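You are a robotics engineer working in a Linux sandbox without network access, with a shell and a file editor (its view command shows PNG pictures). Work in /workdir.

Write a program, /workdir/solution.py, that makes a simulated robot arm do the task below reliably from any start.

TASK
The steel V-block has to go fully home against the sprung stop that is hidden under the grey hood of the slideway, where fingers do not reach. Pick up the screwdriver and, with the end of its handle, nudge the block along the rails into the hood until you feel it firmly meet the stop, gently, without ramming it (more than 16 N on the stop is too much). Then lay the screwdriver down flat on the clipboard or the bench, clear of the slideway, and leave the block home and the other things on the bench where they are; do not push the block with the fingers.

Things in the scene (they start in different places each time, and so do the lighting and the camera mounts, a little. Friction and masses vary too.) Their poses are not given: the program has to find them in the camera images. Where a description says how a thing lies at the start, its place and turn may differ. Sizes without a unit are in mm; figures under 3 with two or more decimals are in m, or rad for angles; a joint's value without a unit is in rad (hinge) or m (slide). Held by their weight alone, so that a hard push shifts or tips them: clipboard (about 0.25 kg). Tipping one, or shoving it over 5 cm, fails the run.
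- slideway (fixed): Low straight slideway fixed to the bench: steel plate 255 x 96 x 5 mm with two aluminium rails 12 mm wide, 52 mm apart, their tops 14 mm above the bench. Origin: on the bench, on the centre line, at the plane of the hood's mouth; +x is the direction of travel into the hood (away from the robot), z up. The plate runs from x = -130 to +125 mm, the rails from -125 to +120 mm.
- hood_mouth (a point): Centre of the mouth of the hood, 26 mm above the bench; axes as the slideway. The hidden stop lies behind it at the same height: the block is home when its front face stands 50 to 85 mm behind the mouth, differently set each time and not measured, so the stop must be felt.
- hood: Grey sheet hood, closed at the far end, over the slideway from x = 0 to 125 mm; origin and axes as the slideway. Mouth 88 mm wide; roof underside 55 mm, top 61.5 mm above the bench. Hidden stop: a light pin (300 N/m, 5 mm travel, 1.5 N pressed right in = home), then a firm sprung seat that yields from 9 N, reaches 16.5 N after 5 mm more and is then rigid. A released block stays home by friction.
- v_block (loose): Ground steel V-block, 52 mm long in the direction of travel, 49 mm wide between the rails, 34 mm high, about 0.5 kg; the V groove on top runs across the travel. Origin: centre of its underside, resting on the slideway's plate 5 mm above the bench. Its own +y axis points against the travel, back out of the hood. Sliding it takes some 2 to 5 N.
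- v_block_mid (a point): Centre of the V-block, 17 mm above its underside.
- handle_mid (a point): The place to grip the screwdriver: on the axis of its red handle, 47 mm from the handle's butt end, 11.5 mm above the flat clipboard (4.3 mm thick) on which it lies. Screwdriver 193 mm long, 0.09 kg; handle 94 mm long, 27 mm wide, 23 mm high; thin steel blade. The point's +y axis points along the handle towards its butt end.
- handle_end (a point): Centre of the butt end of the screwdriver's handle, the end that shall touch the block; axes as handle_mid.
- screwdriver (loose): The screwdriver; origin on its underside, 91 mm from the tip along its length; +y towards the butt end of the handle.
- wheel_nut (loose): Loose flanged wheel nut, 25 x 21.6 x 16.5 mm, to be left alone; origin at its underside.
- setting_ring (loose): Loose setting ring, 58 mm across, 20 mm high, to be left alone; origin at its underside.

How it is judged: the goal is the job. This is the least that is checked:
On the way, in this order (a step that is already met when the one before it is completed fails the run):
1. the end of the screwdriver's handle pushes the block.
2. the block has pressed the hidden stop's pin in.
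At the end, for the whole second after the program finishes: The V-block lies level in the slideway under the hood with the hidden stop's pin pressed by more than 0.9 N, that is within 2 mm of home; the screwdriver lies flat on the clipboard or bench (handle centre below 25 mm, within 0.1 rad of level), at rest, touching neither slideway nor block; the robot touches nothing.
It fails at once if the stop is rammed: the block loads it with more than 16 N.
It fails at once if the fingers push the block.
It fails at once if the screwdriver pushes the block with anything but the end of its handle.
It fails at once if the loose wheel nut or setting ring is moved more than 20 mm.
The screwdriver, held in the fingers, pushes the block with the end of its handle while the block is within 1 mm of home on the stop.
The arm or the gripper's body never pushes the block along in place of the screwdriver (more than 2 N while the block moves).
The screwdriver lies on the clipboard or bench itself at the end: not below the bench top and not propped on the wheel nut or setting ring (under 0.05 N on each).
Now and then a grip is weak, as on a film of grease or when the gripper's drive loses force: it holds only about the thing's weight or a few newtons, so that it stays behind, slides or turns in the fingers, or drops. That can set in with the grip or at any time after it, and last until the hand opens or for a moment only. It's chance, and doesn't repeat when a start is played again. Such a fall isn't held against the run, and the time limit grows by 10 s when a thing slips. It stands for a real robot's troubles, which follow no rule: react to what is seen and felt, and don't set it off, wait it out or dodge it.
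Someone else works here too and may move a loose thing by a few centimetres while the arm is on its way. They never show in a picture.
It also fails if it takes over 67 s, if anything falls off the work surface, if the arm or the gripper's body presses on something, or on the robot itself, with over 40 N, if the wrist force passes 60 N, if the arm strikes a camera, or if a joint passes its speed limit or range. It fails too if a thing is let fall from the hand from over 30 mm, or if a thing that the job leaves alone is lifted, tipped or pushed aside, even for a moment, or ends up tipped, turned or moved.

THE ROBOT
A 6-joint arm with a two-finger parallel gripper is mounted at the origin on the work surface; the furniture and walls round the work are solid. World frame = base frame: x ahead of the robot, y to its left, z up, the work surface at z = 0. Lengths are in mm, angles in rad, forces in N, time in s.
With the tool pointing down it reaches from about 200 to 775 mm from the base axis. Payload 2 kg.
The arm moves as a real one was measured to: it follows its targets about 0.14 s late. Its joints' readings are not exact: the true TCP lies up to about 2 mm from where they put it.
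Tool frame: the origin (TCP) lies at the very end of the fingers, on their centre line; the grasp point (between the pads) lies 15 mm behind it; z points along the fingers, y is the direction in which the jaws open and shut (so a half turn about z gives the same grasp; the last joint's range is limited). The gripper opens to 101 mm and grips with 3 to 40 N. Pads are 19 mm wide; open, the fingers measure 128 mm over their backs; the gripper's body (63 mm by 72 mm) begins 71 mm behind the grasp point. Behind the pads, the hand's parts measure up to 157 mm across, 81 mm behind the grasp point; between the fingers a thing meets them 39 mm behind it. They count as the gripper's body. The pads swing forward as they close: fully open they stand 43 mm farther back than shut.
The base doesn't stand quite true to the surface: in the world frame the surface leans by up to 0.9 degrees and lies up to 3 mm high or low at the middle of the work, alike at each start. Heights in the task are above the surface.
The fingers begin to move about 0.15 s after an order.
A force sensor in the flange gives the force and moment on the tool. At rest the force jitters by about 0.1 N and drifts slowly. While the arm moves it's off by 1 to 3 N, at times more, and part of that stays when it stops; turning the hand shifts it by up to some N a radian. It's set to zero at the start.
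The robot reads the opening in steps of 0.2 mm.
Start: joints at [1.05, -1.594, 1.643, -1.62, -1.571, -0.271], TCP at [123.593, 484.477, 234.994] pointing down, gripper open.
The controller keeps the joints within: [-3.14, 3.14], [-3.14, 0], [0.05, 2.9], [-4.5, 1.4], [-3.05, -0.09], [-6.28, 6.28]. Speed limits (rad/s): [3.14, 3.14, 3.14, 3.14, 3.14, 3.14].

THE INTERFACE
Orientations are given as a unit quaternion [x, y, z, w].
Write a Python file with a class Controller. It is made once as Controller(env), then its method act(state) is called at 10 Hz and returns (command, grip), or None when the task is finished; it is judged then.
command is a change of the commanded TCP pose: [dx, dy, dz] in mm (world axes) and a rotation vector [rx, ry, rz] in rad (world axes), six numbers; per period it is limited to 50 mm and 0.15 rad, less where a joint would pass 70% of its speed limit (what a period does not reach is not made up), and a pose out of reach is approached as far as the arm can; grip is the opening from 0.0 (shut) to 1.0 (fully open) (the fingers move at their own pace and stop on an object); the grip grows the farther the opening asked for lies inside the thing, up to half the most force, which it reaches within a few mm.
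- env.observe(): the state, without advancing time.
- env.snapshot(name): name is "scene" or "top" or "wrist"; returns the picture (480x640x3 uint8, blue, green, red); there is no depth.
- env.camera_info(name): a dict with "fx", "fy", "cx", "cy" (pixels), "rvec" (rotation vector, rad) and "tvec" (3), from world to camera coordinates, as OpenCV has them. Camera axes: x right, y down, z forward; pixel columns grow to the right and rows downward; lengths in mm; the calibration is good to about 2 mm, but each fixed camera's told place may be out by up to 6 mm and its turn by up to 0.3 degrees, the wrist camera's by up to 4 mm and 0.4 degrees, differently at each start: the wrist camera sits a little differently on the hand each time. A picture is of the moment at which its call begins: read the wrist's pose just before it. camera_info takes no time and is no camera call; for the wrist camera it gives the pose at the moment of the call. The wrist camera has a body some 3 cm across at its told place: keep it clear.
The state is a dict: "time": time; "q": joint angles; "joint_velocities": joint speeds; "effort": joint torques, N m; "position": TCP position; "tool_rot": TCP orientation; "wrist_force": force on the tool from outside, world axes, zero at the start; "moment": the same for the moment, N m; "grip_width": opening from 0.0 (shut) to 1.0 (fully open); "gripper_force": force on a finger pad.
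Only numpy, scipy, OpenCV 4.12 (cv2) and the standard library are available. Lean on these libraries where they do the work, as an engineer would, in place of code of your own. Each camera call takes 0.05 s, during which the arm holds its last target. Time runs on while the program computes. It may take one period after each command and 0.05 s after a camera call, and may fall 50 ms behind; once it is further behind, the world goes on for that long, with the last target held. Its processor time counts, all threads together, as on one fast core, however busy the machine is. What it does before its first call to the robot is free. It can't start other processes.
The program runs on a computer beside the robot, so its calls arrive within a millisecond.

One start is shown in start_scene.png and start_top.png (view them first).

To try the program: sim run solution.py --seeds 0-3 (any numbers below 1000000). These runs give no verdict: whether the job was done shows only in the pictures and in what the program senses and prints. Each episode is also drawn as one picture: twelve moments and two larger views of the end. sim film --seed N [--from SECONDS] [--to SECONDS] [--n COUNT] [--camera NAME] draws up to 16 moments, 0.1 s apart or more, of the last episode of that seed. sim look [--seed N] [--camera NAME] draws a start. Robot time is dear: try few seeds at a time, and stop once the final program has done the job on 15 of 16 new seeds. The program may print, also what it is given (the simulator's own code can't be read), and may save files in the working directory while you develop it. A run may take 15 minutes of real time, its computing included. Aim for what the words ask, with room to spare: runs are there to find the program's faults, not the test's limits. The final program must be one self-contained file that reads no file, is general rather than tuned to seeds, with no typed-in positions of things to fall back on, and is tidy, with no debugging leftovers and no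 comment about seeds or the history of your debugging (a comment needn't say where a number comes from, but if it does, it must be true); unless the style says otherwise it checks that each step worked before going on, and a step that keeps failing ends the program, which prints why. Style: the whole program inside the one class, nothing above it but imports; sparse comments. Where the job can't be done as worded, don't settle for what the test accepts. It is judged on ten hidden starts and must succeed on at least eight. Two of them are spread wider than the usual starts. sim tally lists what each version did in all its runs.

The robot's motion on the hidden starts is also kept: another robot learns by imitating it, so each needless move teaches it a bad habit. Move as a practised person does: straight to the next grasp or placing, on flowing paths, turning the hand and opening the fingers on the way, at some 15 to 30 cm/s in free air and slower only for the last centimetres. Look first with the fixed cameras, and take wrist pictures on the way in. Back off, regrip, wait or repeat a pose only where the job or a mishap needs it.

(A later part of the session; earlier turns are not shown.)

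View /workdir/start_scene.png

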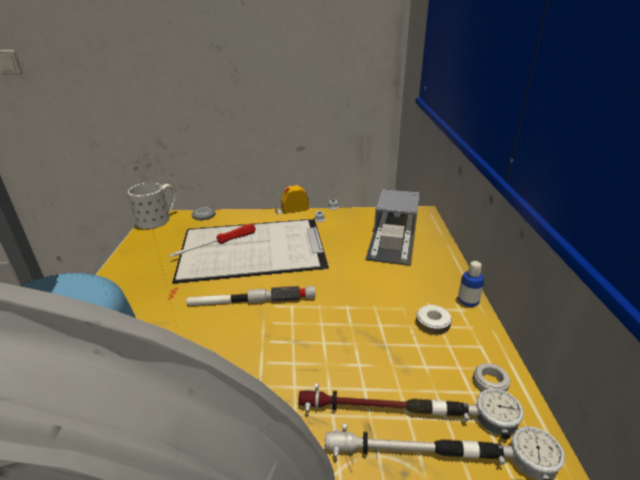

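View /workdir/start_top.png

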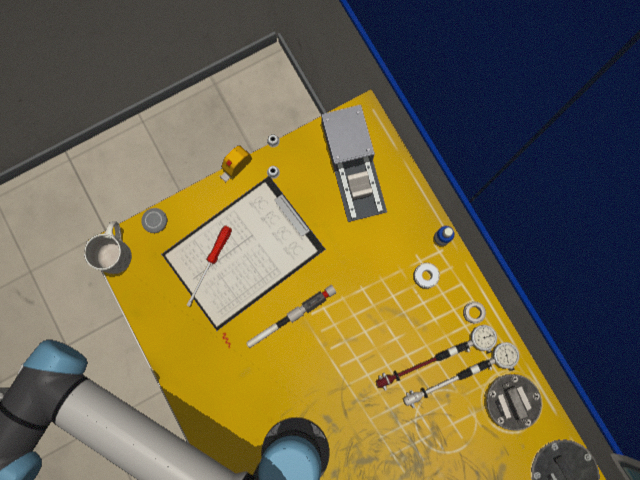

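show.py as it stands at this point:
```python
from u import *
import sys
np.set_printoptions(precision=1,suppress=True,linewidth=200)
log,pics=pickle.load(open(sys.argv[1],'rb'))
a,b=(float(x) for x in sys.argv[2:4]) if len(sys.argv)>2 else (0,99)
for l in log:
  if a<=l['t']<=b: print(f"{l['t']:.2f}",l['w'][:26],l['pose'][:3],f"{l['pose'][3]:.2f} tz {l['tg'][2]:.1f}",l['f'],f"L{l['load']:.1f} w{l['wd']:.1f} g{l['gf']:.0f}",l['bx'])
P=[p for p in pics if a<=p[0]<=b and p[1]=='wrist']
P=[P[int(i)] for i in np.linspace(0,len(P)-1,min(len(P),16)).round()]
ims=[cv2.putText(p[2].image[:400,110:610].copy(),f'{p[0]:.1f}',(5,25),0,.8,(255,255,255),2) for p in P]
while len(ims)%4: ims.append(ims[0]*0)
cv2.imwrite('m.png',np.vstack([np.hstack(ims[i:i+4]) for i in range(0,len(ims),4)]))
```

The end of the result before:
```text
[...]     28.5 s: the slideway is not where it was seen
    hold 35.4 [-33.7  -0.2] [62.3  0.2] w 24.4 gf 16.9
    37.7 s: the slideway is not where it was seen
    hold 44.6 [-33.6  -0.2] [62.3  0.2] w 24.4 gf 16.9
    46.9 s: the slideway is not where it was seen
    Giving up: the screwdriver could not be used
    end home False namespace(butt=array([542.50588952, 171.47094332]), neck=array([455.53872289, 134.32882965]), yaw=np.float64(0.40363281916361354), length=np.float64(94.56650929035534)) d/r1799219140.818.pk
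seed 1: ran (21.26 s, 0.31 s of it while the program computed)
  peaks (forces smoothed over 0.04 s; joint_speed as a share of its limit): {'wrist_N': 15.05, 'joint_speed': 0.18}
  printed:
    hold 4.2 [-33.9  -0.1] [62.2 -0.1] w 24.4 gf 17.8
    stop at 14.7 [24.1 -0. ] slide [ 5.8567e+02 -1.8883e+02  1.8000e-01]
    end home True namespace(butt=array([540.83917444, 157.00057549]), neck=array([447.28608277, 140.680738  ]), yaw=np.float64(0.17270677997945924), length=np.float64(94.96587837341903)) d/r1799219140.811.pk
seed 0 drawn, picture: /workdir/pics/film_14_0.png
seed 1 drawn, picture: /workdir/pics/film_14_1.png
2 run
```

```bash
cd /workdir; python3 show.py d/r1799219140.811.pk; cp m.png m1.png; python3 show.py d/r1799219140.818.pk 8 20 | head -40
```

View /workdir/m1.png

View /workdir/m.png

```text
0.00 pick_up/run [122.4 487.1 227.2] 1.32 tz 227.0 [ 0.2 -0.   0.1] L-0.2 w100.9 g0 None
0.20 pick_up/run [122.5 487.1 227.2] 1.32 tz 225.2 [-0.   0.1 -0.3] L0.0 w100.9 g0 None
0.30 pick_up/run [123.2 486.6 226.8] 1.32 tz 221.0 [-0.3  0.9  0.2] L0.1 w98.3 g0 None
0.40 pick_up/run [126.7 484.1 225.4] 1.32 tz 214.3 [-0.4  0.8  1. ] L0.3 w90.3 g0 None
0.50 pick_up/run [134.8 478.2 221.9] 1.32 tz 206.0 [-1.   1.6  1. ] L0.7 w78.8 g0 None
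0.60 pick_up/run [148.2 468.5 216.1] 1.31 tz 197.6 [-0.4  1.2 -0. ] L0.2 w64.3 g0 None
0.70 pick_up/run [165.4 456.  208.6] 1.30 tz 189.1 [-0.3  0.3 -1.4] L0.2 w49.0 g0 None
0.80 pick_up/run [184.2 442.2 200.4] 1.29 tz 180.7 [-0.6 -0.2  0.1] L0.6 w48.5 g0 None
0.90 pick_up/run [203.5 428.1 192. ] 1.28 tz 172.2 [-0.3  1.   0.3] L0.1 w48.5 g0 None
1.00 pick_up/run [222.8 413.8 183.6] 1.27 tz 163.8 [-0.6 -0.2  1.3] L0.6 w48.5 g0 None
1.10 pick_up/run [242.2 399.6 175.1] 1.26 tz 155.3 [-1.3  0.3 -0.3] L1.2 w48.5 g0 None
1.20 pick_up/run [261.6 385.3 166.7] 1.25 tz 146.9 [-0.4  0.4 -0.3] L0.4 w48.5 g0 None
1.30 pick_up/run [280.9 371.  158.2] 1.24 tz 138.4 [-0.9  0.5  1.7] L0.8 w48.5 g0 None
1.40 pick_up/run [300.3 356.8 149.8] 1.23 tz 130.0 [ 0.3  0.4 -0.3] L-0.4 w48.5 g0 None
1.50 pick_up/run [329.2 335.4 137.2] 1.22 tz 121.5 [ 0.7  0.3 -0.2] L-0.8 w48.5 g0 None
1.65 pick_up/run [343.4 324.7 130.9] 1.21 tz 113.0 [-1.6  1.7 -0.1] L1.3 w48.5 g0 None
1.75 pick_up/run [359.7 312.6 124. ] 1.20 tz 104.6 [-1.3  0.9 -0.5] L1.2 w48.5 g0 None
1.85 pick_up/run [378.7 297.8 115.9] 1.19 tz 96.1 [-0.   1.1  2.2] L-0.2 w48.5 g0 None
1.95 pick_up/run [398.7 281.4 107.6] 1.18 tz 87.9 [ 0.5  1.1 -0.6] L-0.7 w48.5 g0 None
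2.05 pick_up/run [418.9 264.7  99.2] 1.17 tz 81.2 [-0.4  0.3  0.1] L0.3 w48.5 g0 None
2.15 pick_up/run [446.7 242.2  87.3] 1.16 tz 76.9 [ 1.5 -0.1 -1.4] L-1.4 w48.5 g0 None
2.30 pick_up/run [457.9 233.2  82.3] 1.15 tz 75.2 [0.  0.6 0.1] L-0.1 w48.5 g0 None
2.40 pick_up/run [466.5 226.8  78.6] 1.14 tz 75.0 [-0.  -0.3  0.6] L0.1 w48.5 g0 None
2.50 pick_up/run [471.8 223.   76.2] 1.14 tz 74.7 [-0.4  0.2 -0.3] L0.3 w48.5 g0 None
2.60 pick_up/run [473.7 221.9  75.3] 1.13 tz 71.9 [-0.7  0.4 -0.4] L0.6 w48.5 g0 None
2.70 pick_up/run [474.2 222.1  74.5] 1.12 tz 65.6 [-0.9  0.2  0.5] L0.9 w48.5 g0 None
2.80 pick_up/run [474.3 222.3  72.2] 1.11 tz 56.1 [-0.8  0.3  0.8] L0.7 w48.5 g0 None
2.90 pick_up/run [474.4 222.5  66.9] 1.11 tz 45.6 [-1.2  0.3  0.5] L1.1 w48.5 g0 None
3.00 pick_up/run [474.3 222.5  54.1] 1.11 tz 35.2 [-0.2 -0.7 -0.4] L0.4 w48.5 g0 None
3.15 pick_up/run [474.3 222.5  46.7] 1.11 tz 24.7 [-0.1  0.3  1. ] L0.0 w48.5 g0 None
3.25 pick_up/run [474.4 222.5  38.1] 1.11 tz 15.2 [ 0.4  0.4 -0.4] L-0.5 w48.5 g0 None
3.35 pick_up/run [474.5 222.5  28.2] 1.11 tz 8.9 [-1.2 -0.8  0. ] L1.3 w48.5 g0 None
3.45 pick_up/run [474.6 222.5  18.9] 1.12 tz 6.1 [-0.5  0.3  0.6] L0.4 w48.5 g0 None
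3.55 pick_up/run [474.8 222.5  11.8] 1.13 tz 5.8 [ 0.   0.6 -0.5] L-0.1 w48.5 g0 None
3.65 pick_up/close_fingers [475.  222.5   7.8] 1.13 tz 5.8 [-0.6 -0.2 -0.5] L0.7 w48.5 g0 None
3.75 pick_up/close_fingers [475.1 222.5   6.3] 1.13 tz 5.8 [ 0.1  0.3 -0.4] L-0.2 w48.5 g0 None
3.85 pick_up/close_fingers [475.1 222.5   5.9] 1.13 tz 5.8 [-0.4  0.7 -0.6] L0.3 w43.4 g0 None
3.95 pick_up/close_fingers [475.2 222.5   5.8] 1.13 tz 5.8 [-0.5  0.4 -0.2] L0.4 w30.7 g0 None
4.05 pick_up/close_fingers [475.2 222.5   6. ] 1.13 tz 6.8 [-3.8 -0.1  5.8] L3.8 w24.4 g17 None
4.15 bring_to_block/run [475.1 222.5   6.3] 1.13 tz 7.4 [-0.7  0.2 -1.1] L0.7 w24.4 g17 [  2.5 466.2]
4.30 bring_to_block/run [475.1 222.5   6.6] 1.13 tz 11.9 [-0.9  0.5 -1. ] L0.8 w24.4 g18 [  2.5 466.2]
4.40 bring_to_block/run [475.  222.5   7.6] 1.13 tz 21.6 [-0.9  0.1 -1.3] L0.8 w24.4 g18 [  2.4 466.2]
4.50 bring_to_block/run [475.  222.4  11.3] 1.13 tz 34.1 [ 0.  -0.1 -1.2] L-0.0 w24.4 g18 [  2.3 466.2]
4.60 bring_to_block/run [475.  222.4  19.1] 1.13 tz 46.7 [ 0.1 -0.4 -1.1] L-0.0 w24.4 g18 [  2.3 466.1]
4.70 bring_to_block/run [475.  221.5  30.2] 1.13 tz 56.4 [ 0.  -0.4 -2.3] L0.0 w24.4 g18 [  2.3 465.1]
4.80 bring_to_block/run [474.3 212.7  47.5] 1.11 tz 60.9 [ 0.2 -0.5 -0.2] L-0.1 w24.4 g18 [  1.  455.9]
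4.95 bring_to_block/run [473.4 204.1  54.5] 1.09 tz 61.5 [-0.8  0.4 -1.5] L0.7 w24.4 g18 [ -0.4 446.9]
5.05 bring_to_block/run [471.7 188.4  58.9] 1.06 tz 61.5 [-1.8  0.8 -0.8] L1.6 w24.4 g18 [ -3.1 430.4]
5.15 bring_to_block/run [469.5 166.5  60.8] 1.01 tz 61.5 [-0.8  0.  -0.2] L0.8 w24.4 g18 [ -6.9 407.2]
5.25 bring_to_block/run [466.9 142.1  61.4] 0.96 tz 61.5 [-1.1  1.  -2.5] L0.9 w24.4 g18 [-11.3 381.3]
5.35 bring_to_block/run [464.1 117.   61.5] 0.90 tz 61.5 [-1.3 -1.5 -0.8] L1.6 w24.4 g18 [-16.  354.5]
5.45 bring_to_block/run [461.4  91.7  61.5] 0.84 tz 61.5 [-0.9 -0.  -1.5] L0.9 w24.4 g18 [-20.9 327.5]
5.55 bring_to_block/run [458.6  66.5  61.5] 0.79 tz 61.5 [-0.6 -0.2 -0.3] L0.6 w24.4 g18 [-26.  300.2]
5.65 bring_to_block/run [455.8  41.2  61.5] 0.73 tz 61.5 [-0.8  0.4 -2.5] L0.7 w24.4 g18 [-31.2 272.9]
5.75 bring_to_block/run [453.1  15.9  61.5] 0.67 tz 61.5 [-1.4  1.8 -1.7] L1.1 w24.4 g18 [-36.6 245.5]
5.85 bring_to_block/run [450.3  -9.4  61.5] 0.62 tz 61.5 [-2.2 -0.3 -1.3] L2.2 w24.4 g18 [-42.2 218. ]
5.95 bring_to_block/run [447.5 -34.6  61.5] 0.56 tz 61.5 [-3.6  0.5 -1.8] L3.5 w24.4 g18 [-48.  190.4]
6.05 bring_to_block/run [444.7 -59.9  61.5] 0.51 tz 61.5 [-1.8 -0.9  0.1] L2.0 w24.4 g18 [-53.9 162.7]
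6.15 bring_to_block/run [440.6 -97.6  61.4] 0.42 tz 61.5 [-3.8 -0.2 -0.3] L3.8 w24.4 g18 [-66.5 130.9]
6.35 bring_to_block/run [ 437.9 -119.2   61.4] 0.37 tz 61.5 [-3.6  1.2 -1.7] L3.4 w24.4 g18 [-72.2 107.2]
6.45 bring_to_block/run [ 436.2 -138.2   61.5] 0.33 tz 61.5 [-2.4  0.7 -1.6] L2.3 w24.4 g18 [-76.6  86.2]
6.55 bring_to_block/run [ 434.6 -162.    61.5] 0.28 tz 61.5 [-3.5  1.6 -0.2] L3.2 w24.4 g18 [-81.9  60. ]
6.65 bring_to_block/run [ 433.3 -193.8   61.5] 0.22 tz 61.0 [-5.2 -2.9 -0.3] L5.6 w24.4 g18 [-88.7  24.2]
6.80 bring_to_block/run [ 433.1 -205.4   61.4] 0.19 tz 57.4 [-3.6  0.6 -2.1] L3.4 w24.4 g18 [-90.9  11.4]
6.90 bring_to_block/run [ 433.3 -212.1   60.7] 0.18 tz 49.6 [-3.5 -0.3 -1.2] L3.5 w24.4 g18 [-91.9   4. ]
7.00 bring_to_block/run [ 433.7 -214.9   57.7] 0.18 tz 39.4 [-3.3 -0.1 -0. ] L3.2 w24.4 g18 [-92.   1.]
7.10 bring_to_block/run [ 433.9 -215.7   51.4] 0.18 tz 29.2 [-4.3  0.2  0.2] L4.2 w24.4 g18 [-92.    0.1]
7.20 bring_to_block/run [ 433.9 -215.8   42.4] 0.18 tz 21.4 [-4.2 -0.1 -0.6] L4.2 w24.4 g18 [-92.  -0.]
7.30 push_home [ 433.9 -215.8   32.8] 0.18 tz 17.8 [-3.9 -0.7 -1.4] L4.0 w24.4 g18 [-92.   0.]
7.40 push_home [ 434.  -215.7   24.7] 0.18 tz 17.3 [-3.7 -0.3 -1. ] L3.7 w24.4 g18 [-91.8   0.1]
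7.50 push_home [ 435.5 -215.4   19.8] 0.18 tz 17.3 [-4.2  0.1 -0.3] L4.1 w24.4 g18 [-90.3   0.1]
7.60 push_home [ 440.8 -214.5   17.6] 0.18 tz 17.3 [-3.6 -0.8 -0.8] L3.7 w24.4 g18 [-84.9   0.1]
7.75 push_home [ 444.2 -213.9   17.3] 0.18 tz 17.3 [-4.1 -0.9  0. ] L4.2 w24.4 g18 [-81.6   0.1]
7.85 push_home [ 450.5 -212.8   17.3] 0.18 tz 17.3 [-4.  -0.2 -0.9] L3.9 w24.4 g18 [-75.1   0. ]
8.00 push_home [ 453.6 -212.3   17.1] 0.18 tz 17.3 [-7.5 -0.6  0.1] L7.5 w24.4 g18 [-72.   0.]
8.10 push_home [ 459.9 -211.2   17.1] 0.18 tz 17.3 [-6.7 -0.4 -0.1] L6.7 w24.4 g18 [-65.5   0. ]
8.25 push_home [ 463.4 -210.5   17.1] 0.18 tz 17.3 [-8.5 -0.4 -0.5] L8.4 w24.4 g18 [-62.   0.]
8.35 push_home [ 469.8 -209.4   17.1] 0.18 tz 17.3 [-6.7 -0.3 -0.3] L6.7 w24.4 g18 [-55.5   0. ]
8.50 push_home [ 473.2 -208.8   17.1] 0.18 tz 17.3 [-7.3 -0.7 -0.2] L7.4 w24.4 g18 [-52.   0.]
8.60 push_home [ 479.6 -207.7   17.1] 0.18 tz 17.3 [-7.2 -0.7 -0.6] L7.3 w24.4 g18 [-45.5  -0. ]
8.75 push_home [ 483.1 -207.    17.1] 0.18 tz 17.3 [-7.4 -0.5 -0.3] L7.3 w24.4 g18 [-42.   0.]
8.85 push_home [ 489.4 -205.9   17.1] 0.18 tz 17.3 [-7.5 -1.  -0.5] L7.5 w24.4 g18 [-35.6  -0. ]
9.00 push_home [ 492.9 -205.3   17.1] 0.18 tz 17.3 [-7.7 -0.8 -0.6] L7.7 w24.4 g18 [-32.   0.]
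9.10 push_home [ 499.3 -204.1   17.1] 0.18 tz 17.3 [-6.7 -0.9  0.4] L6.7 w24.4 g18 [-25.5  -0. ]
9.25 push_home [ 502.7 -203.5   17.1] 0.18 tz 17.3 [-7.2 -0.3 -0.2] L7.2 w24.4 g18 [-22.1   0. ]
9.35 push_home [ 506.2 -202.9   17.1] 0.18 tz 17.3 [-7.6 -0.8 -0.1] L7.6 w24.4 g18 [-18.5   0. ]
9.45 push_home [ 510.7 -202.1   17.1] 0.18 tz 17.3 [-6.9 -0.8 -0.4] L7.0 w24.4 g18 [-13.9   0. ]
9.60 push_home [ 512.4 -201.8   17.1] 0.18 tz 17.3 [-7.3 -0.2  0.1] L7.2 w24.4 g18 [-12.2  -0. ]
9.70 push_home [ 514.4 -201.4   17.1] 0.18 tz 17.3 [-7.5 -0.4  0.6] L7.4 w24.4 g18 [-10.2   0. ]
9.85 push_home [ 515.2 -201.3   17.1] 0.18 tz 17.3 [-8.2 -0.8  0.1] L8.2 w24.4 g18 [-9.4 -0. ]
9.95 push_home [ 515.9 -201.2   17.1] 0.18 tz 17.3 [-8.1 -0.9 -0.6] L8.1 w24.4 g18 [-8.7  0. ]
10.05 push_home [ 516.7 -201.    17.1] 0.18 tz 17.3 [-7.3 -0.6  0.1] L7.3 w24.4 g18 [-7.9  0. ]
10.15 push_home [ 517.8 -200.8   17.1] 0.18 tz 17.3 [-6.7 -0.9  0.1] L6.8 w24.4 g18 [-6.7  0. ]
10.30 push_home [ 518.4 -200.7   17.1] 0.18 tz 17.3 [-7.1 -1.  -0.4] L7.1 w24.4 g18 [-6.2  0. ]
10.40 push_home [ 519.  -200.6   17.1] 0.18 tz 17.3 [-7.1 -0.7 -0.2] L7.1 w24.4 g18 [-5.5  0. ]
10.50 push_home [ 519.8 -200.5   17.1] 0.18 tz 17.3 [-7.  -0.4  0.1] L6.9 w24.4 g18 [-4.7  0. ]
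10.60 push_home [ 521.  -200.3   17.1] 0.18 tz 17.3 [-7.1 -0.5 -0.3] L7.1 w24.4 g18 [-3.5  0. ]
10.75 push_home [ 521.5 -200.1   17.1] 0.18 tz 17.3 [-7.1 -0.7 -0.4] L7.1 w24.4 g18 [-2.9  0. ]
10.85 push_home [ 522.2 -200.    17.1] 0.18 tz 17.3 [-7.2 -0.3 -0.1] L7.2 w24.4 g18 [-2.3  0. ]
10.95 push_home [ 523.  -199.9   17.1] 0.18 tz 17.3 [-7.1 -0.4 -0.2] L7.1 w24.4 g18 [-1.5  0. ]
11.05 push_home [ 524.1 -199.7   17.1] 0.18 tz 17.3 [-7.2 -0.4 -0.4] L7.2 w24.4 g18 [-0.3  0. ]
11.20 push_home [ 524.7 -199.6   17.1] 0.18 tz 17.3 [-7.3 -0.8 -0.3] L7.3 w24.4 g18 [0.3 0. ]
11.30 push_home [ 525.4 -199.5   17.1] 0.18 tz 17.3 [-7.5 -1.  -0.7] L7.6 w24.4 g18 [0.9 0. ]
11.40 push_home [ 526.1 -199.3   17.1] 0.18 tz 17.3 [-7.1 -0.8 -0.2] L7.1 w24.4 g18 [1.7 0. ]
11.50 push_home [ 527.3 -199.1   17.1] 0.18 tz 17.3 [-6.9 -0.7 -0. ] L7.0 w24.4 g18 [ 2.9 -0. ]
11.65 push_home [ 527.8 -199.    17.1] 0.18 tz 17.3 [-7.2 -1.  -0.4] L7.3 w24.4 g18 [3.4 0. ]
11.75 push_home [ 528.5 -198.9   17.1] 0.18 tz 17.3 [-7.2 -0.6 -0.6] L7.2 w24.4 g18 [4.1 0. ]
11.85 push_home [ 529.2 -198.8   17.1] 0.18 tz 17.3 [-7.7 -1.4 -0. ] L7.8 w24.4 g18 [4.9 0. ]
11.95 push_home [ 530.4 -198.6   17.1] 0.18 tz 17.3 [-6.9 -1.5 -0.6] L7.1 w24.4 g18 [6.1 0. ]
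12.10 push_home [ 531.  -198.5   17.1] 0.18 tz 17.3 [-7.2 -1.  -0.5] L7.3 w24.4 g18 [ 6.6 -0. ]
12.20 push_home [ 531.7 -198.3   17.1] 0.18 tz 17.3 [-7.3 -0.6 -0.5] L7.3 w24.4 g18 [7.3 0. ]
12.30 push_home [ 532.4 -198.2   17.1] 0.18 tz 17.3 [-7.4 -0.5  0.4] L7.4 w24.4 g18 [ 8.1 -0. ]
12.40 push_home [ 533.6 -198.    17.1] 0.18 tz 17.3 [-7.5 -0.9  0.5] L7.6 w24.4 g18 [ 9.3 -0. ]
12.55 push_home [ 534.1 -197.9   17.1] 0.18 tz 17.3 [-7.5 -0.7  0.6] L7.5 w24.4 g18 [9.8 0. ]
12.65 push_home [ 534.8 -197.8   17.1] 0.18 tz 17.3 [-7.7 -0.1  0.7] L7.6 w24.4 g18 [10.5 -0. ]
12.75 push_home [ 535.5 -197.7   17.1] 0.18 tz 17.3 [-8.2 -0.7  0.4] L8.2 w24.4 g18 [11.3  0. ]
12.85 push_home [ 536.7 -197.4   17.1] 0.18 tz 17.3 [-6.9 -0.3 -0.2] L6.8 w24.4 g18 [12.5 -0. ]
13.00 push_home [ 537.3 -197.3   17.1] 0.18 tz 17.3 [-7.3 -1.3  0. ] L7.4 w24.4 g18 [13.  0.]
13.10 push_home [ 537.9 -197.2   17.1] 0.18 tz 17.3 [-7.5 -0.7 -0.1] L7.5 w24.4 g18 [13.7  0. ]
13.20 push_home [ 538.7 -197.1   17.1] 0.18 tz 17.3 [-8.  -1.   0.2] L8.0 w24.4 g18 [14.5  0. ]
13.30 push_home [ 539.9 -196.9   17.1] 0.18 tz 17.3 [-7.  -0.5  0.1] L7.0 w24.4 g18 [15.7  0. ]
13.45 push_home [ 540.4 -196.8   17.1] 0.18 tz 17.3 [-7.3 -0.9  0.3] L7.3 w24.4 g18 [16.2 -0. ]
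13.55 push_home [ 541.1 -196.7   17.1] 0.18 tz 17.3 [-7.1 -0.3  0. ] L7.0 w24.4 g18 [16.9  0. ]
13.65 push_home [ 541.9 -196.5   17.1] 0.18 tz 17.3 [-7.  -0.6 -0.4] L7.0 w24.4 g18 [17.7  0. ]
13.75 push_home [ 543.  -196.3   17.1] 0.18 tz 17.3 [-7.  -0.6 -0.7] L7.0 w24.4 g18 [18.9  0. ]
13.90 push_home [ 543.6 -196.2   17.1] 0.18 tz 17.3 [-7.8 -0.2 -0.7] L7.7 w24.4 g18 [19.4 -0. ]
14.00 push_home [ 544.2 -196.1   17.1] 0.18 tz 17.3 [-7.8 -0.6 -0.3] L7.8 w24.4 g18 [20.1  0. ]
14.10 push_home [ 544.9 -196.    17.1] 0.18 tz 17.3 [-8.6 -0.4 -0.1] L8.5 w24.4 g18 [20.8 -0. ]
14.20 push_home [ 546.  -195.8   17.1] 0.18 tz 17.3 [-8.4 -0.8  0.5] L8.4 w24.4 g18 [21.9 -0. ]
14.35 push_home [ 546.6 -195.7   17. ] 0.18 tz 17.3 [-9.1 -1.1  0.1] L9.1 w24.4 g18 [22.5 -0. ]
14.45 push_home [ 547.2 -195.6   17. ] 0.18 tz 17.3 [-10.   -0.8  -0.3] L10.0 w24.4 g18 [23.1 -0. ]
14.55 push_home [ 547.9 -195.5   17. ] 0.18 tz 17.3 [-11.8  -1.1  -0. ] L11.8 w24.4 g18 [23.8 -0. ]
14.65 push_home/confirm_home/con [ 548.2 -195.4   16.7] 0.18 tz 17.3 [-17.8  -2.2   0.9] L17.9 w24.4 g18 [24.1 -0. ]
14.80 push_home/confirm_home/con [ 548.4 -195.4   16.6] 0.18 tz 17.3 [-18.9  -2.4   1. ] L19.0 w24.4 g18 [24.3 -0.1]
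14.90 push_home/confirm_home/con [ 548.5 -195.4   16.6] 0.18 tz 17.3 [-18.6  -2.1   1. ] L18.7 w24.4 g18 [24.4 -0.1]
15.00 push_home/confirm_home/con [ 548.3 -195.5   16.6] 0.18 tz 17.3 [-15.7  -2.5   0.8] L15.9 w24.4 g18 [24.2 -0.1]
15.10 push_home/confirm_home/con [ 548.1 -195.5   16.9] 0.18 tz 17.3 [-10.3  -2.3   0.4] L10.6 w24.4 g18 [24.  -0.1]
15.20 push_home/confirm_home/con [ 547.5 -195.6   17.1] 0.18 tz 17.3 [-3.6 -0.4 -1.2] L3.6 w24.4 g18 [23.4 -0.1]
15.30 lay_down/run [ 545.9 -195.8   17.2] 0.18 tz 17.3 [-3.9  0.3 -1.6] L3.8 w24.4 g18 [21.8  0. ]
15.40 lay_down/run [ 543.7 -196.2   17.3] 0.18 tz 17.3 [-3.1  0.1 -0.8] L3.0 w24.4 g18 [19.5  0. ]
15.50 lay_down/run [ 541.8 -196.5   17.2] 0.18 tz 17.3 [-2.5 -0.2 -1.3] L2.5 w24.4 g18 [17.6  0.1]
15.60 lay_down/run [ 537.6 -197.3   17.2] 0.18 tz 17.3 [-3.1 -0.3 -1.1] L3.1 w24.4 g18 [13.4  0. ]
15.70 lay_down/run [ 529.5 -198.7   17.2] 0.18 tz 17.3 [-3.6 -0.8 -1.5] L3.6 w24.4 g18 [5.1 0. ]
15.80 lay_down/run [ 519.1 -200.6   17.2] 0.18 tz 17.8 [-3.1 -0.  -1.7] L3.0 w24.4 g18 [-5.4 -0. ]
15.90 lay_down/run [ 509.4 -202.4   17.3] 0.18 tz 21.7 [-3.7  0.2 -2.3] L3.6 w24.4 g18 [-15.3  -0. ]
16.00 lay_down/run [ 503.1 -203.4   18. ] 0.18 tz 29.3 [-3.7 -0.8 -1. ] L3.8 w24.4 g18 [-21.6   0.1]
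16.10 lay_down/run [ 500.6 -203.8   21.1] 0.18 tz 38.0 [-3.8 -0.6 -1.6] L3.8 w24.4 g18 [-24.2   0.1]
16.20 lay_down/run [ 500.  -203.9   27.3] 0.18 tz 45.6 [-4.4  0.1 -1.4] L4.3 w24.4 g18 [-24.9   0.1]
16.30 lay_down/run [ 499.8 -203.    35.1] 0.18 tz 49.5 [-3.6  0.2 -1.4] L3.5 w24.4 g18 [-24.8   1. ]
16.40 lay_down/run [ 499.6 -198.7   42.4] 0.18 tz 50.0 [-3.7 -1.  -0.8] L3.8 w24.4 g18 [-24.3   5.3]
16.50 lay_down/run [ 499.  -188.2   47.3] 0.18 tz 50.0 [-3.9 -1.6 -0.9] L4.1 w24.4 g18 [-23.   15.7]
16.60 lay_down/run [ 498.2 -171.    49.2] 0.18 tz 50.0 [-3.8 -1.  -1.1] L3.9 w24.4 g18 [-20.8  32.7]
16.70 lay_down/run [ 497.  -148.9   49.8] 0.18 tz 50.0 [-3.7 -0.5 -1.1] L3.7 w24.4 g18 [-18.1  54.8]
16.80 lay_down/run [ 495.6 -124.6   49.9] 0.18 tz 50.0 [-3.9 -0.2 -0.6] L3.9 w24.4 g18 [-15.2  78.9]
16.90 lay_down/run [494.2 -99.7  50. ] 0.18 tz 50.0 [-2.8 -0.6 -1.3] L2.9 w24.4 g18 [-12.2 103.7]
17.00 lay_down/run [492.8 -74.8  50. ] 0.18 tz 50.0 [-3.6 -0.2 -0.5] L3.6 w24.4 g18 [ -9.2 128.5]
17.10 lay_down/run [491.4 -49.8  50. ] 0.18 tz 50.0 [-3.9  0.3 -1.2] L3.8 w24.4 g18 [ -6.2 153.4]
17.20 lay_down/run [489.9 -24.7  50. ] 0.18 tz 50.0 [-3.9 -0.  -1.9] L3.9 w24.4 g18 [ -3.2 178.3]
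17.30 lay_down/run [488.5   0.2  50. ] 0.18 tz 50.0 [-3.1 -1.1 -1.7] L3.2 w24.4 g18 [ -0.2 203.1]
17.40 lay_down/run [487.   25.3  50. ] 0.18 tz 50.0 [-3.7 -1.5 -1.7] L3.9 w24.4 g18 [  2.7 228. ]
17.50 lay_down/run [485.6  50.3  50. ] 0.18 tz 50.0 [-3.1 -0.5 -1.8] L3.1 w24.4 g18 [  5.7 252.9]
17.60 lay_down/run [484.1  75.2  50. ] 0.18 tz 50.0 [-4.  -0.2 -0.5] L4.0 w24.4 g18 [  8.6 277.7]
17.70 lay_down/run [482.  110.1  50. ] 0.18 tz 49.6 [-3.9  1.6 -0.4] L3.6 w24.4 g18 [ 12.7 312.5]
17.85 lay_down/run [480.9 124.7  49.9] 0.18 tz 46.0 [-2.8 -0.2 -1. ] L2.8 w24.4 g18 [ 14.2 327. ]
17.95 lay_down/run [480.3 135.8  49.2] 0.18 tz 38.3 [-3.7  0.2 -1.2] L3.6 w24.4 g18 [ 15.5 338. ]
18.05 lay_down/run [479.9 142.7  46.3] 0.18 tz 28.3 [-3.2  0.4 -0.4] L3.1 w24.4 g18 [ 16.3 344.9]
18.15 lay_down/run [479.7 145.4  40. ] 0.18 tz 18.3 [-3.3  0.2 -0. ] L3.2 w24.4 g18 [ 16.6 347.6]
18.25 lay_down/run [479.6 146.2  31.3] 0.18 tz 10.6 [-2.9  0.3  0.2] L2.8 w24.4 g18 [ 16.7 348.4]
18.35 lay_down/run [479.5 146.4  21.8] 0.18 tz 7.1 [-3.3  0.6 -0.3] L3.1 w24.4 g18 [ 16.7 348.5]
18.45 lay_down/run [479.4 146.4  13.9] 0.18 tz 6.6 [-4.4  0.1 -0.7] L4.3 w24.4 g18 [ 16.6 348.6]
18.55 lay_down/let_go [479.4 146.4   9.1] 0.18 tz 6.6 [-3.7 -0.1 -0.6] L3.7 w24.4 g18 None
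18.65 lay_down/let_go [479.4 146.4   7.2] 0.18 tz 6.6 [-3.3  0.  -0.7] L3.2 w24.4 g18 None
18.75 lay_down/let_go [479.5 146.4   6.7] 0.18 tz 6.6 [-3.2 -0.4  0.6] L3.2 w29.5 g0 None
18.85 lay_down/let_go/run [479.5 146.4   6.6] 0.18 tz 7.3 [-3.  -0.2  0.6] L2.9 w42.2 g0 None
18.95 lay_down/let_go/run [479.5 146.4   6.7] 0.18 tz 12.9 [-2.9 -0.4 -0.1] L3.0 w48.5 g0 None
19.05 lay_down/let_go/run [479.4 146.4   7.7] 0.18 tz 25.0 [-3.3 -0.1 -0.8] L3.3 w48.5 g0 None
19.15 lay_down/let_go/run [479.4 146.4  12.3] 0.18 tz 40.8 [-4.  -0.7 -1.8] L4.1 w48.5 g0 None
19.25 lay_down/let_go/run [479.4 146.4  22.1] 0.18 tz 56.6 [-2.7 -0.1 -0.7] L2.7 w48.5 g0 None
19.35 lay_down/let_go/run [479.6 146.4  35.9] 0.18 tz 68.7 [-3.4  0.1 -1.2] L3.4 w48.5 g0 None
19.45 lay_down/let_go/run [479.8 146.5  50.9] 0.18 tz 74.3 [-3.5 -0.9  0.2] L3.6 w48.5 g0 None
19.55 lay_down/let_go/run [479.9 146.4  63.4] 0.18 tz 75.0 [-3.3 -0.1  0. ] L3.2 w48.5 g0 None
19.65 end [479.8 146.4  72.9] 0.18 tz 75.0 [-4.5 -0.8  0.2] L4.6 w48.5 g0 None
8.03 push_home [ 545.2 -193.3   17.1] 0.42 tz 17.3 [-1.9 -4.9 -0.7] L3.7 w24.4 g18 [-79.   0.]
8.12 push_home [ 551.  -190.8   17.1] 0.42 tz 17.3 [-1.3 -4.2 -0.4] L2.9 w24.4 g18 [-72.7  -0. ]
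8.28 push_home [ 554.3 -189.4   17.1] 0.42 tz 17.3 [-1.5 -4.7 -0.2] L3.2 w24.4 g18 [-69.2  -0. ]
8.38 push_home [ 560.2 -186.7   17.1] 0.42 tz 17.3 [-1.  -4.8 -0.2] L2.9 w24.4 g18 [-62.7  -0.1]
8.53 push_home [ 563.4 -185.3   17.1] 0.42 tz 17.3 [-1.7 -4.6 -0.7] L3.4 w24.4 g18 [-59.2  -0. ]
8.62 push_home [ 569.3 -182.7   17.1] 0.42 tz 17.3 [-0.8 -4.9 -0.7] L2.7 w24.4 g18 [-52.7  -0.1]
8.78 push_home [ 572.5 -181.2   17.1] 0.42 tz 17.3 [-0.4 -4.9 -0.6] L2.4 w24.4 g18 [-49.2  -0. ]
8.88 push_home [ 578.4 -178.6   17.1] 0.42 tz 17.3 [-1.2 -4.8  0.2] L3.0 w24.4 g18 [-42.7  -0. ]
9.03 push_home [ 581.7 -177.2   17.1] 0.42 tz 17.3 [-2.1 -5.4 -0.2] L4.1 w24.4 g18 [-39.2  -0. ]
9.12 push_home [ 587.6 -174.6   17.1] 0.42 tz 17.3 [-0.9 -4.5  0.1] L2.6 w24.4 g18 [-32.7  -0.1]
9.28 push_home [ 590.8 -173.1   17.1] 0.42 tz 17.3 [-1.6 -4.6  0.6] L3.3 w24.4 g18 [-29.2  -0. ]
9.38 push_home [ 596.7 -170.5   17.1] 0.42 tz 17.3 [-1.4 -4.7  0. ] L3.2 w24.4 g18 [-22.7  -0.1]
9.53 push_home [ 599.8 -169.2   17.1] 0.42 tz 17.3 [-1.  -4.8 -0.6] L2.9 w24.4 g18 [-19.4  -0.1]
9.62 push_home [ 602.6 -167.9   17.1] 0.42 tz 17.3 [-0.6 -4.6  0.1] L2.4 w24.4 g18 [-16.3  -0. ]
9.72 push_home [ 605.  -166.9   17.1] 0.42 tz 17.3 [-1.2 -5.1 -0.7] L3.2 w24.4 g18 [-13.7  -0.1]
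9.82 recover/lay_down/run [ 607.5 -165.8   17.1] 0.42 tz 17.3 [-1.2 -4.7 -0. ] L3.0 w24.4 g18 [-11.   -0.1]
9.97 recover/lay_down/run [ 608.2 -165.4   17.1] 0.42 tz 17.3 [-1.5 -5.2  0.4] L3.5 w24.4 g18 [-10.1  -0.1]
10.07 recover/lay_down/run [ 608.  -165.6   17.1] 0.42 tz 17.3 [ 2.8 -3.3 -0.2] L-1.2 w24.4 g18 [-10.4  -0.1]
10.18 recover/lay_down/run [ 605.7 -166.4   17.2] 0.42 tz 17.3 [ 4.2 -2.5 -1.2] L-2.8 w24.4 g18 [-12.9   0.1]
10.28 recover/lay_down/run [ 600.7 -168.7   17.2] 0.42 tz 17.3 [ 3.8 -3.3 -1. ] L-2.1 w24.4 g18 [-18.4   0.1]
10.38 recover/lay_down/run [ 594.3 -171.5   17.2] 0.42 tz 17.8 [ 4.  -2.3 -1.2] L-2.7 w24.4 g18 [-25.3   0. ]
10.47 recover/lay_down/run [ 588.3 -174.2   17.3] 0.42 tz 21.7 [ 4.2 -2.2 -1. ] L-3.0 w24.4 g18 [-31.9   0. ]
10.57 recover/lay_down/run [ 584.3 -175.9   18. ] 0.42 tz 29.3 [ 3.4 -2.7 -1. ] L-2.0 w24.4 g18 [-36.3   0.1]
10.68 recover/lay_down/run [ 582.6 -176.6   21.1] 0.42 tz 38.0 [ 3.7 -2.8 -1.3] L-2.3 w24.4 g18 [-38.2   0.1]
10.78 recover/lay_down/run [ 582.1 -176.8   27.2] 0.42 tz 45.6 [ 2.8 -3.  -1.2] L-1.3 w24.4 g18 [-38.6   0.2]
10.88 recover/lay_down/run [ 581.8 -176.    35. ] 0.42 tz 49.5 [ 3.2 -3.3 -1.6] L-1.6 w24.4 g18 [-38.6   1. ]
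10.97 recover/lay_down/run [ 580.7 -172.    42.4] 0.42 tz 50.0 [ 4.1 -4.1 -1. ] L-2.0 w24.4 g18 [-38.    5.1]
11.07 recover/lay_down/run [ 577.8 -162.4   47.3] 0.42 tz 50.0 [ 3.5 -3.7 -2. ] L-1.6 w24.4 g18 [-36.7  15.1]
11.18 recover/lay_down/run [ 573.2 -146.4   49.3] 0.42 tz 50.0 [ 2.6 -3.4 -1.1] L-1.0 w24.4 g18 [-34.5  31.5]
11.28 recover/lay_down/run [ 567.2 -125.9   49.8] 0.42 tz 50.0 [ 2.7 -3.4 -0.8] L-1.1 w24.4 g18 [-31.6  52.8]
11.38 recover/lay_down/run [ 560.6 -103.4   50. ] 0.42 tz 50.0 [ 3.8 -3.8 -0.9] L-1.9 w24.4 g18 [-28.6  76. ]
11.47 recover/lay_down/run [553.8 -80.4  50. ] 0.42 tz 50.0 [ 4.  -3.1 -3.2] L-2.4 w24.4 g18 [-25.4  99.8]
11.57 recover/lay_down/run [546.9 -57.2  50. ] 0.42 tz 50.0 [ 3.9 -3.1 -0.6] L-2.3 w24.4 g18 [-22.3 123.7]
11.68 recover/lay_down/run [540.  -34.1  50. ] 0.42 tz 50.0 [ 3.4 -4.3 -0.3] L-1.4 w24.4 g18 [-19.2 147.7]
11.78 recover/lay_down/run [533.1 -10.9  50. ] 0.42 tz 50.0 [ 3.8 -3.6 -0.5] L-2.0 w24.4 g18 [-16.1 171.6]
11.88 recover/lay_down/run [526.3  12.2  50. ] 0.42 tz 50.0 [ 3.3 -4.2 -0.9] L-1.3 w24.4 g18 [-13.  195.6]
11.97 recover/lay_down/run [519.4  35.4  50. ] 0.42 tz 50.0 [ 3.9 -4.1 -1.3] L-1.9 w24.4 g18 [ -9.9 219.5]
12.07 recover/lay_down/run [512.5  58.5  50. ] 0.42 tz 50.0 [ 4.  -2.5 -1.1] L-2.7 w24.4 g18 [ -6.8 243.5]
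12.18 recover/lay_down/run [505.6  81.6  50. ] 0.42 tz 50.0 [ 3.8 -3.1 -1.9] L-2.2 w24.4 g18 [ -3.7 267.4]
12.28 recover/lay_down/run [499.  103.8  50. ] 0.42 tz 49.5 [ 3.1 -1.6 -1. ] L-2.2 w24.4 g18 [ -0.8 290.4]
Exception ignored on flushing sys.stdout:
BrokenPipeError: [Errno 32] Broken pipe
```

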